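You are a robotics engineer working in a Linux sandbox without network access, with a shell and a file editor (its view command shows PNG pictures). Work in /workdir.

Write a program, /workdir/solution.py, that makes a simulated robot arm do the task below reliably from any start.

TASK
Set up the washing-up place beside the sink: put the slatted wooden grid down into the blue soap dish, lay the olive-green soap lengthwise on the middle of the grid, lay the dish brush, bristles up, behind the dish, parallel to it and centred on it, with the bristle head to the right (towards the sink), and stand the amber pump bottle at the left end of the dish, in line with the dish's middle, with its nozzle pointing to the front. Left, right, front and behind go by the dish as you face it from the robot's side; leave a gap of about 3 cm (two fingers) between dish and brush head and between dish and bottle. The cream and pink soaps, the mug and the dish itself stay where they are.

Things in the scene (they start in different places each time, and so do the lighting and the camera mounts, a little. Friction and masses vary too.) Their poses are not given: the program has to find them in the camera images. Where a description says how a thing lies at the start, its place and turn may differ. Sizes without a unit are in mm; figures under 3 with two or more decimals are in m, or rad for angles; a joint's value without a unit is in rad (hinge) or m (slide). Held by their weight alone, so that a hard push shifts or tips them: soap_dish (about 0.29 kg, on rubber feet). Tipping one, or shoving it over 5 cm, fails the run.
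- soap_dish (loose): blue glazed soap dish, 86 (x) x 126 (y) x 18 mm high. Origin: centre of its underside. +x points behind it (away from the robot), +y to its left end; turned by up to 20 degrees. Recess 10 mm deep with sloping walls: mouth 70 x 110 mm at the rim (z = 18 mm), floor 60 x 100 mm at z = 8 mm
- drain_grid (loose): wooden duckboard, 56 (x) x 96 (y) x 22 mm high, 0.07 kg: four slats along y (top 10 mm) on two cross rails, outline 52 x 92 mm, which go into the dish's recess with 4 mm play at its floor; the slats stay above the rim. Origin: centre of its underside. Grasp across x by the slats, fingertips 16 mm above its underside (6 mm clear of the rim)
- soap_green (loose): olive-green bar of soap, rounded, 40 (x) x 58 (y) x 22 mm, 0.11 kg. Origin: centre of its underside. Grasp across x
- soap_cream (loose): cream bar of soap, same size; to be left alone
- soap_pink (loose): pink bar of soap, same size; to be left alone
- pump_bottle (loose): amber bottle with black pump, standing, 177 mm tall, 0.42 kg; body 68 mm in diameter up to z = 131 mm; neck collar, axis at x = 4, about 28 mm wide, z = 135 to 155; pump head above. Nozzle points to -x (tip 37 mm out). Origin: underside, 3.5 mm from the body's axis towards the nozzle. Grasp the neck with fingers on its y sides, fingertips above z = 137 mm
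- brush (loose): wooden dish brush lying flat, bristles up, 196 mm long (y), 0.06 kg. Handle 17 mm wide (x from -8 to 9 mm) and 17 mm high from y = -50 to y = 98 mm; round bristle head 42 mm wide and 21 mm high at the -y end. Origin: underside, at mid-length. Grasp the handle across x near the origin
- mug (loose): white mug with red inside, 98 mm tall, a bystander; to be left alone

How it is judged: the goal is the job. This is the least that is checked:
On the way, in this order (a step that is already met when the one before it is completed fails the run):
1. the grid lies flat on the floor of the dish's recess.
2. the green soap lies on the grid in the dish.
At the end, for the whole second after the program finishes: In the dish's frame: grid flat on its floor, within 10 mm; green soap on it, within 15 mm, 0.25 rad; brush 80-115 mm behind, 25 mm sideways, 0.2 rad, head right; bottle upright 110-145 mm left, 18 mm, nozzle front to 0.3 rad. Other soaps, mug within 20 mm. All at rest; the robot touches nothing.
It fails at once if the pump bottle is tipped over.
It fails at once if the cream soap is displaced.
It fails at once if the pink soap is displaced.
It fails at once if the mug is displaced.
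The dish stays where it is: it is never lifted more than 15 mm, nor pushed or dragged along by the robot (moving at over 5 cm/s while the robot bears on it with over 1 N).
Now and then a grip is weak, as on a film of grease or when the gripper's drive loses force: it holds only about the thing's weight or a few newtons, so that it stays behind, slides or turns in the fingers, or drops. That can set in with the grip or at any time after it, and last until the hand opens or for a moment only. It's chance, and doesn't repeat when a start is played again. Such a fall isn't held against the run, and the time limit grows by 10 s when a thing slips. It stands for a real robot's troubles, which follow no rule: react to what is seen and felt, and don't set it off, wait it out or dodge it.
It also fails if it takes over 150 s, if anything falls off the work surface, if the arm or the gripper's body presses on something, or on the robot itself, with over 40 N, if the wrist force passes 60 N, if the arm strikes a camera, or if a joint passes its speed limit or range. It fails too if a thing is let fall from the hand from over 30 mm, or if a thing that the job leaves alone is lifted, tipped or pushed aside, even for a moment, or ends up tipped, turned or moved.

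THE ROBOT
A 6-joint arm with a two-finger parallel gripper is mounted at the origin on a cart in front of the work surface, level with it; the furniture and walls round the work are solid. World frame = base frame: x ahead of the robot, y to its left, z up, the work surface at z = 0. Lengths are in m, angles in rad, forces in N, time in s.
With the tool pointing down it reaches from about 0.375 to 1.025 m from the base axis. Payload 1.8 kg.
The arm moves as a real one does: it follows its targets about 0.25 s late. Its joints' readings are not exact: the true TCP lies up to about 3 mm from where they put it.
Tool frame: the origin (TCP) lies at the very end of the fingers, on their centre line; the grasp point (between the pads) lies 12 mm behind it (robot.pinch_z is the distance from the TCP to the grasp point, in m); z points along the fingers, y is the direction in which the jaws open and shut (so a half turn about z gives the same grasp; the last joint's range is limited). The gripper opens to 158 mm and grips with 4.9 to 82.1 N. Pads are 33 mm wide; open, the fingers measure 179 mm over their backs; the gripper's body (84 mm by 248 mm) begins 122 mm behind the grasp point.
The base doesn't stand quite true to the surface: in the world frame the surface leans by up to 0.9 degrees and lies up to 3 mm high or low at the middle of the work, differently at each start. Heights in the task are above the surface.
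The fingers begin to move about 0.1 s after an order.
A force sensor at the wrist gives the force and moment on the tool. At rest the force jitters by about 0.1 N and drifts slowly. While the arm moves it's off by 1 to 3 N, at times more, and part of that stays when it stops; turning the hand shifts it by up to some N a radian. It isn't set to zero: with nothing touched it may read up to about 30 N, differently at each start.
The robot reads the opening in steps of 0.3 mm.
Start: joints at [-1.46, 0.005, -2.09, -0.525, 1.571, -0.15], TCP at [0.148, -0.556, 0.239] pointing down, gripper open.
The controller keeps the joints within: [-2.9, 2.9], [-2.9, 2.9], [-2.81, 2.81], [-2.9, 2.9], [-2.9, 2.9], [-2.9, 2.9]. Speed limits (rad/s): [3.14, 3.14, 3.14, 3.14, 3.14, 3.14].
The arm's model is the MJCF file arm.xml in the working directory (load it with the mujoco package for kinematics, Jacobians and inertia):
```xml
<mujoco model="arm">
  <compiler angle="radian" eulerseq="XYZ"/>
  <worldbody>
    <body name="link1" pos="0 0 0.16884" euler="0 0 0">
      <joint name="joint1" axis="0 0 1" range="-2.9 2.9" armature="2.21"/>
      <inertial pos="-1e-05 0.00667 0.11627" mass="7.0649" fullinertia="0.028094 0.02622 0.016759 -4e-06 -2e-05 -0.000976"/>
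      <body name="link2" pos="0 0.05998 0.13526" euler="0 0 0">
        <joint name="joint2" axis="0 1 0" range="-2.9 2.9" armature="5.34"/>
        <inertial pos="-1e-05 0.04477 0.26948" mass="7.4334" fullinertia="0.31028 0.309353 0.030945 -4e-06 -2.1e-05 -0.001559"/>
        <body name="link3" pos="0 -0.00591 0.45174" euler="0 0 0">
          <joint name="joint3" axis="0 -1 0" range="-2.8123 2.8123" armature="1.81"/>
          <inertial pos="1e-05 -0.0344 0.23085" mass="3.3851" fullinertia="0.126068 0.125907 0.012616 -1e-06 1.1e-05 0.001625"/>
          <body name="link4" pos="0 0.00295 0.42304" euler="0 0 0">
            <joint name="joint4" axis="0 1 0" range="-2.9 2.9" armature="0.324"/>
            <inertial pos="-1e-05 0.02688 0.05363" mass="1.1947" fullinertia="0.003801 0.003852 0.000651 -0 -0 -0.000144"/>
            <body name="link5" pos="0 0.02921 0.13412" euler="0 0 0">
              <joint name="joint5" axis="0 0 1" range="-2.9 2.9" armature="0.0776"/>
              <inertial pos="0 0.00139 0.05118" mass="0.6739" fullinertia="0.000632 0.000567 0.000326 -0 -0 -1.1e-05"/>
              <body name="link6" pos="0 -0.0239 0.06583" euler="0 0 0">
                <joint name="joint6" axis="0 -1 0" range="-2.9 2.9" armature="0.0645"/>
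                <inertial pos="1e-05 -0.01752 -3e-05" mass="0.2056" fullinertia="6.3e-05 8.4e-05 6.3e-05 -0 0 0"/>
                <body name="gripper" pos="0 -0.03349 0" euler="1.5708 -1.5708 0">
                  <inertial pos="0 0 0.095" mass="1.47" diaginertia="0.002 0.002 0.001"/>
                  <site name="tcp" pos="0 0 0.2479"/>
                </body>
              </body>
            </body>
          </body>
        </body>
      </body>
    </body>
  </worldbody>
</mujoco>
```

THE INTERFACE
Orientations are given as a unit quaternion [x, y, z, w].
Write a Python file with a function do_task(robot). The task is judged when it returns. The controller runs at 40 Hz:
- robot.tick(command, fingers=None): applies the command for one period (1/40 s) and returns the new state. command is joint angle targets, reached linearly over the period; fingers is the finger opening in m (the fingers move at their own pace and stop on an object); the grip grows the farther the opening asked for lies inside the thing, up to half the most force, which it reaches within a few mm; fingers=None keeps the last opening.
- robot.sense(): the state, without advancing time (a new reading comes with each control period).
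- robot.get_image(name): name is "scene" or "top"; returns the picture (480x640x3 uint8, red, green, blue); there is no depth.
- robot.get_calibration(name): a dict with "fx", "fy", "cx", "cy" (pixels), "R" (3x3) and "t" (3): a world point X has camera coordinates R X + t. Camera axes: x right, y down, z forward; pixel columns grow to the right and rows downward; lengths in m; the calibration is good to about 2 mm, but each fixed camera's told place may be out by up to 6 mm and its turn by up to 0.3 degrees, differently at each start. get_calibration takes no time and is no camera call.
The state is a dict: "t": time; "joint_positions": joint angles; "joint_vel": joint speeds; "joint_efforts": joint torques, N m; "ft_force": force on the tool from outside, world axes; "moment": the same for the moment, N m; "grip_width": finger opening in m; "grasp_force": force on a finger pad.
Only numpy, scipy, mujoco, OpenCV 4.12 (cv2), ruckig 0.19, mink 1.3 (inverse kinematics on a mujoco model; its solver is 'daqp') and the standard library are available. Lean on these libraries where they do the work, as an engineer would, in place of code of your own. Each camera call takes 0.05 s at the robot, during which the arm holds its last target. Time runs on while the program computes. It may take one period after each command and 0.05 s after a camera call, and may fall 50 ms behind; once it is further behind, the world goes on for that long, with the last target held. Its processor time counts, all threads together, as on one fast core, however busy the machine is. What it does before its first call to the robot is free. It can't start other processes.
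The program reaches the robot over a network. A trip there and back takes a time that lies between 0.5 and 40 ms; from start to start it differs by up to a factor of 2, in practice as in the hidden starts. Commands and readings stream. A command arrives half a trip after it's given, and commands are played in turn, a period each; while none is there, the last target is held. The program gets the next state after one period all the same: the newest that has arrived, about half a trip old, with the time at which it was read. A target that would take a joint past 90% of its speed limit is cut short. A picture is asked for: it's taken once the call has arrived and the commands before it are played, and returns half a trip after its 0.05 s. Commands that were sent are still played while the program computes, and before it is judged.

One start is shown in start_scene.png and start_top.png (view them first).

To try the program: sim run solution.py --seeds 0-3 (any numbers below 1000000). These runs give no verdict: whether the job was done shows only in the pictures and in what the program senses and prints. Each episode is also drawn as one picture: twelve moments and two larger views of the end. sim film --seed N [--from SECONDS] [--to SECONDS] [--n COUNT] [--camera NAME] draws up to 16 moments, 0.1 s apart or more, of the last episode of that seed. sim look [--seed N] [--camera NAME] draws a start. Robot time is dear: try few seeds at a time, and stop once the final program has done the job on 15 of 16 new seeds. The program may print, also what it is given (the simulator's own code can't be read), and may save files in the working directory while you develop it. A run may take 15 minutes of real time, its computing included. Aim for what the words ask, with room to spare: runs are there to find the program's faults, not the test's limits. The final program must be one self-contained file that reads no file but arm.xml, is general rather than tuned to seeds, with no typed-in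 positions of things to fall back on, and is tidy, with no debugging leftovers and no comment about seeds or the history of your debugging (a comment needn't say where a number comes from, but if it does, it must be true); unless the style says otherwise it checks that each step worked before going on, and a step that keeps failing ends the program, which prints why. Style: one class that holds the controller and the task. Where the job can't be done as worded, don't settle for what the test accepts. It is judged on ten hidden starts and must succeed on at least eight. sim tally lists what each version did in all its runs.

View /workdir/start_scene.png

View /workdir/start_top.png

```bash
cd /workdir; ls -la; cat arm.xml; sim --help; sim run --help; sim look --help; nproc; python -c "import matplotlib; print(matplotlib.__version__)"
```

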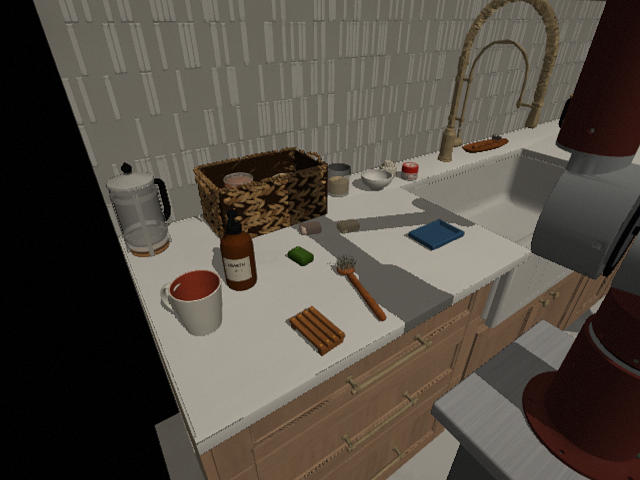

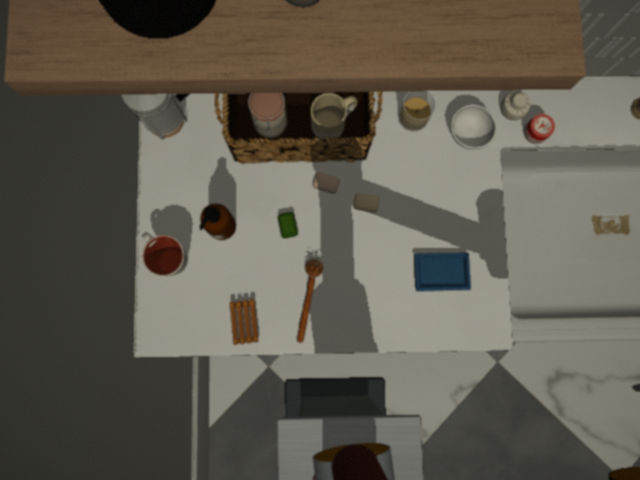

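```text
total 836
drwxr-xr-x  3 agent agent   4096 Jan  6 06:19 .
drwxr-xr-x 23 root  root    4096 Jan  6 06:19 ..
-rw-r--r--  1 agent agent   2087 Jan  1  1970 arm.xml
drwxr-xr-x  2 agent agent   4096 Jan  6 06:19 pics
-rw-r--r--  1 agent agent 469641 Jan  1  1970 start_scene.png
-rw-r--r--  1 agent agent 366840 Jan  1  1970 start_top.png
<mujoco model="arm">
  <compiler angle="radian" eulerseq="XYZ"/>
  <worldbody>
    <body name="link1" pos="0 0 0.16884" euler="0 0 0">
      <joint name="joint1" axis="0 0 1" range="-2.9 2.9" armature="2.21"/>
      <inertial pos="-1e-05 0.00667 0.11627" mass="7.0649" fullinertia="0.028094 0.02622 0.016759 -4e-06 -2e-05 -0.000976"/>
      <body name="link2" pos="0 0.05998 0.13526" euler="0 0 0">
        <joint name="joint2" axis="0 1 0" range="-2.9 2.9" armature="5.34"/>
        <inertial pos="-1e-05 0.04477 0.26948" mass="7.4334" fullinertia="0.31028 0.309353 0.030945 -4e-06 -2.1e-05 -0.001559"/>
        <body name="link3" pos="0 -0.00591 0.45174" euler="0 0 0">
          <joint name="joint3" axis="0 -1 0" range="-2.8123 2.8123" armature="1.81"/>
          <inertial pos="1e-05 -0.0344 0.23085" mass="3.3851" fullinertia="0.126068 0.125907 0.012616 -1e-06 1.1e-05 0.001625"/>
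          <body name="link4" pos="0 0.00295 0.42304" euler="0 0 0">
            <joint name="joint4" axis="0 1 0" range="-2.9 2.9" armature="0.324"/>
            <inertial pos="-1e-05 0.02688 0.05363" mass="1.1947" fullinertia="0.003801 0.003852 0.000651 -0 -0 -0.000144"/>
            <body name="link5" pos="0 0.02921 0.13412" euler="0 0 0">
              <joint name="joint5" axis="0 0 1" range="-2.9 2.9" armature="0.0776"/>
              <inertial pos="0 0.00139 0.05118" mass="0.6739" fullinertia="0.000632 0.000567 0.000326 -0 -0 -1.1e-05"/>
              <body name="link6" pos="0 -0.0239 0.06583" euler="0 0 0">
                <joint name="joint6" axis="0 -1 0" range="-2.9 2.9" armature="0.0645"/>
                <inertial pos="1e-05 -0.01752 -3e-05" mass="0.2056" fullinertia="6.3e-05 8.4e-05 6.3e-05 -0 0 0"/>
                <body name="gripper" pos="0 -0.03349 0" euler="1.5708 -1.5708 0">
                  <inertial pos="0 0 0.095" mass="1.47" diaginertia="0.002 0.002 0.001"/>
                  <site name="tcp" pos="0 0 0.2479"/>
                </body>
              </body>
            </body>
          </body>
        </body>
      </body>
    </body>
  </worldbody>
</mujoco>usage: sim [-h] {run,look,film,tally} ...

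positional arguments:
  {run,look,film,tally}

options:
  -h, --help            show this help message and exit
usage: sim run [-h] [--seeds SEEDS] [--film] program

positional arguments:
  program

options:
  -h, --help     show this help message and exit
  --seeds SEEDS
  --film
usage: sim look [-h] [--seed SEED] [--camera CAMERA]

options:
  -h, --help       show this help message and exit
  --seed SEED
  --camera CAMERA
4
Traceback (most recent call last):
  File "<string>", line 1, in <module>
    import matplotlib; print(matplotlib.__version__)
    ^^^^^^^^^^^^^^^^^
ModuleNotFoundError: No module named 'matplotlib'
```

```bash
cd /workdir; sim film --help; sim tally; time sim look --seed 1; sim look --seed 2 --camera top; ls -la pics
```

```text
usage: sim film [-h] [--seed SEED] [--from START] [--to STOP] [--n N]
                [--camera CAMERA]

options:
  -h, --help       show this help message and exit
  --seed SEED
  --from START
  --to STOP
  --n N
  --camera CAMERA
no runs yet
picture: /workdir/pics/look_1.png
picture: /workdir/pics/look_2.png
total 840
drwxr-xr-x 2 agent agent   4096 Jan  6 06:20 .
drwxr-xr-x 3 agent agent   4096 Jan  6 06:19 ..
-rw-r--r-- 1 agent agent 471266 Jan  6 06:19 look_1.png
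-rw-r--r-- 1 agent agent 372765 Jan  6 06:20 look_2.png

real	0m5.914s
user	0m0.022s
sys	0m0.011s
```

```bash
cd /workdir; mkdir -p data; cat > cap.py <<'E'
import numpy as np, pickle, time, os
def do_task(robot):
    s=robot.sense()
    d={'s':s,'pinch':robot.pinch_z}
    for n in('scene','top'):
        d[n]=[robot.get_image(n) for _ in range(3)]
        d[n+'_cal']=robot.get_calibration(n)
    print(s,d['scene_cal'],d['top_cal'],robot.pinch_z,[a for a in dir(robot) if a[0]!='_'])
    k=len(os.listdir('/workdir/data'))
    pickle.dump(d,open('/workdir/data/cap_%d.pkl'%time.time_ns(),'wb'))
E
time sim run cap.py --seeds 0-1; ls data pics
```

View /workdir/pics/look_1.png

View /workdir/pics/look_2.png

```text
seed 0: ran (1.62 s)
  peaks (forces smoothed over 0.04 s; joint_speed as a share of its limit): {'wrist_N': 0.11, 'joint_speed': 0.0}
  printed:
    {'t': 0.0, 'joint_positions': array([-1.46045369,  0.0055121 , -2.09047873, -0.51832049,  1.57081954,
           -0.15053426]), 'joint_vel': array([-0.00194375, -0.00039624, -0.00044594, -0.00071182, -0.00517731,
           -0.00014256]), 'joint_efforts': array([-8.12662431e-02, -3.76823918e+01,  3.11295364e+01, -5.54805659e+00,
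           -5.95106275e-03,  1.21053058e-02]), 'ft_force': array([ 2.98291086,  5.77626777, -9.67799841]), 'moment': array([ 0.19654268, -0.00862215,  0.05602331]), 'grasp_force': 0.0, 'grip_width': 0.157788} {'fx': 357.2346396011388, 'fy': 357.2346396011388, 'cx': 323.3070503344508, 'cy': 237.80586791249598, 'R': array([[-0.61137654, -0.79078074, -0.02974135],
           [-0.43539356,  0.36752401, -0.82180201],
           [ 0.66079587, -0.48948128, -0.5689964 ]]), 't': array([0.36733811, 0.24066295, 0.52759189])} {'fx': 597.3297361312265, 'fy': 597.3297361312265, 'cx': 320.9150358525754, 'cy': 243.21794365214666, 'R': array([[ 0.00262882, -0.99997714, -0.00622989],
           [-0.98955833, -0.00170354, -0.14412288],
           [ 0.14410897,  0.00654371, -0.98954019]]), 't': array([0.08451038, 0.56172356, 1.27227036])} 0.0115 ['MotionError', 'get_calibration', 'get_image', 'pinch_z', 'sense', 'tick']
seed 1: ran (1.62 s)
  peaks (forces smoothed over 0.04 s; joint_speed as a share of its limit): {'wrist_N': 2.54, 'joint_speed': 0.01}
  printed:
    {'t': 0.0, 'joint_positions': array([-1.46055372,  0.01008993, -2.09944752, -0.51912063,  1.57071934,
           -0.15049505]), 'joint_vel': array([-0.00528701,  0.01679955, -0.03072635,  0.02264569, -0.00447597,
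            0.00127917]), 'joint_efforts': array([  0.34036344, -24.50264861,  23.9970143 ,  -5.32605386,
             0.05487793,   0.02841601]), 'ft_force': array([ 0.87209299, -5.47594557, -2.4947734 ]), 'moment': array([ 0.01735612, -0.00193693,  0.01867457]), 'grasp_force': 0.0, 'grip_width': 0.157788} {'fx': 357.2346396011388, 'fy': 357.2346396011388, 'cx': 323.3070503344508, 'cy': 237.80586791249598, 'R': array([[-0.57166262, -0.8204839 ,  0.00283277],
           [-0.470494  ,  0.32497881, -0.8203805 ],
           [ 0.6721884 , -0.47031367, -0.57181099]]), 't': array([0.39687144, 0.26429384, 0.51791132])} {'fx': 597.3297361312265, 'fy': 597.3297361312265, 'cx': 320.9150358525754, 'cy': 243.21794365214666, 'R': array([[-0.01912133, -0.99980241,  0.00543358],
           [-0.99400594,  0.01842483, -0.10776229],
           [ 0.10764088, -0.00746157, -0.99416184]]), 't': array([0.07889052, 0.52838689, 1.28612415])} 0.0115 ['MotionError', 'get_calibration', 'get_image', 'pinch_z', 'sense', 'tick']
2 run
data:
cap_1799216416281712129.pkl
cap_1799216417993852062.pkl

pics:
look_1.png
look_2.png

real	0m7.255s
user	0m0.026s
sys	0m0.019s
```

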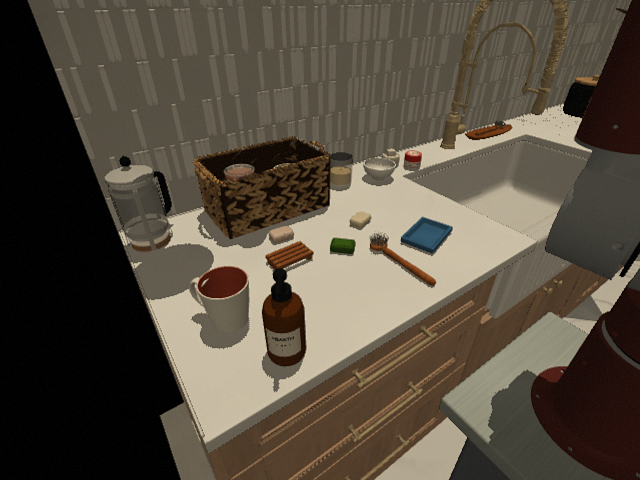

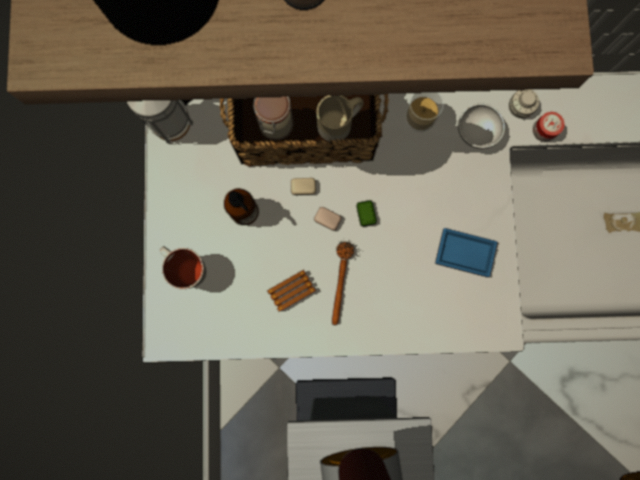

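```bash
cd /workdir; sed -i '/print(s/d; s/range(3)/range(2)/' cap.py; sim run cap.py --seeds 2-23 | grep -c ran; i=0; for f in $(ls data/cap_1*|sort); do mv $f data/s$i.pkl; i=$((i+1)); done; ls data
cat > mont.py <<'E'
import pickle,numpy as np,cv2
def rect(im,c,z=0,x0=.25,x1=1.0,y0=-.42,y1=.5,res=.002):
    xs=np.arange(x1,x0,-res);ys=np.arange(y1,y0,-res)
    X,Y=np.meshgrid(xs,ys,indexing='ij');P=np.stack([X,Y,0*X+z],-1)@c['R'].T+c['t']
    return cv2.remap(im,(P[...,0]/P[...,2]*c['fx']+c['cx']).astype('f4'),(P[...,1]/P[...,2]*c['fy']+c['cy']).astype('f4'),cv2.INTER_CUBIC)
if __name__=='__main__':
  for k in range(2):
    t=[]
    for i in range(12*k,12*k+12):
        d=pickle.load(open(f'data/s{i}.pkl','rb'));r=rect(d['top'][0],d['top_cal']);cv2.putText(r,str(i),(5,20),0,.7,(255,255,0),2);t.append(r)
        print(i,[np.round(-d[n+'_cal']['R'].T@d[n+'_cal']['t'],3) for n in('top','scene')],np.std(d['top'][0].astype(float)-d['top'][1]),np.std(d['scene'][0].astype(float)-d['scene'][1]))
    cv2.imwrite(f'pics/m{k}.png',np.vstack([np.hstack(t[j*4:j*4+4]) for j in range(3)])[...,::-1])
E
python mont.py
```

View /workdir/pics/m0.png

View /workdir/pics/m1.png

```text
22
s0.pkl
s1.pkl
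s10.pkl
s11.pkl
s12.pkl
s13.pkl
s14.pkl
s15.pkl
s16.pkl
s17.pkl
s18.pkl
s19.pkl
s2.pkl
s20.pkl
s21.pkl
s22.pkl
s23.pkl
s3.pkl
s4.pkl
s5.pkl
s6.pkl
s7.pkl
s8.pkl
s9.pkl
0 [array([0.388, 0.079, 1.335]), array([0.003, 0.483, 0.512])] 1.402535338471295 2.1201999690330133
1 [array([0.372, 0.077, 1.34 ]), array([-0.019,  0.46 ,  0.509])] 1.3909338743193158 2.0915278605546606
2 [array([0.354, 0.056, 1.361]), array([-0.025,  0.459,  0.513])] 1.4065352710264656 2.15810609598989
3 [array([0.353, 0.064, 1.352]), array([-0.022,  0.474,  0.507])] 1.4036596225954263 2.218018498860874
4 [array([0.349, 0.059, 1.359]), array([-0.012,  0.486,  0.509])] 1.4123410154754834 2.156806692641339
5 [array([0.386, 0.079, 1.334]), array([-0.003,  0.488,  0.534])] 1.3984650907184049 2.226494466772123
6 [array([0.371, 0.054, 1.365]), array([0.004, 0.491, 0.538])] 1.4202975438666998 2.116018065151804
7 [array([0.364, 0.07 , 1.33 ]), array([-0.037,  0.465,  0.502])] 1.4505319153354317 2.1909173685398975
8 [array([0.36 , 0.079, 1.358]), array([-0.018,  0.499,  0.506])] 1.3876463123690128 2.131890875253713
9 [array([0.354, 0.084, 1.352]), array([-0.032,  0.485,  0.525])] 1.3957091773234274 2.184626341527164
10 [array([0.375, 0.065, 1.367]), array([-0.027,  0.483,  0.511])] 1.4034712154974776 2.2747809998882556
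11 [array([0.341, 0.081, 1.327]), array([-0.035,  0.491,  0.516])] 1.4029799668644023 2.1081627237600387
12 [array([0.339, 0.078, 1.362]), array([-0.008,  0.483,  0.511])] 1.4132384079680946 2.3867927010014034
13 [array([0.384, 0.057, 1.341]), array([-0.011,  0.48 ,  0.512])] 1.3725043349896833 2.2206284556273967
14 [array([0.339, 0.079, 1.33 ]), array([-0.017,  0.483,  0.495])] 1.3954557320758176 2.2223267424650537
15 [array([0.348, 0.045, 1.327]), array([-0.039,  0.472,  0.5  ])] 1.3577323358062496 2.1945370417160293
16 [array([0.365, 0.068, 1.329]), array([-0.013,  0.465,  0.511])] 1.4353662212025606 2.1624569562598417
17 [array([0.349, 0.08 , 1.365]), array([-0.022,  0.463,  0.522])] 1.3813908798424517 2.230439330674336
18 [array([0.326, 0.061, 1.355]), array([-0.019,  0.476,  0.519])] 1.4307982584143721 2.1990582559603666
19 [array([0.342, 0.057, 1.357]), array([-0.019,  0.456,  0.517])] 1.4205024031043059 2.285869620344679
20 [array([0.366, 0.095, 1.356]), array([-0.035,  0.477,  0.493])] 1.410494274290053 2.1829196268900173
21 [array([0.389, 0.075, 1.371]), array([-0.016,  0.48 ,  0.545])] 1.3960349896685964 2.144166017490985
22 [array([0.383, 0.074, 1.367]), array([-0.036,  0.491,  0.512])] 1.4067834631169722 2.1778557443124122
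23 [array([0.348, 0.087, 1.362]), array([-0.026,  0.464,  0.505])] 1.4435483464811116 2.0691076561326023
```

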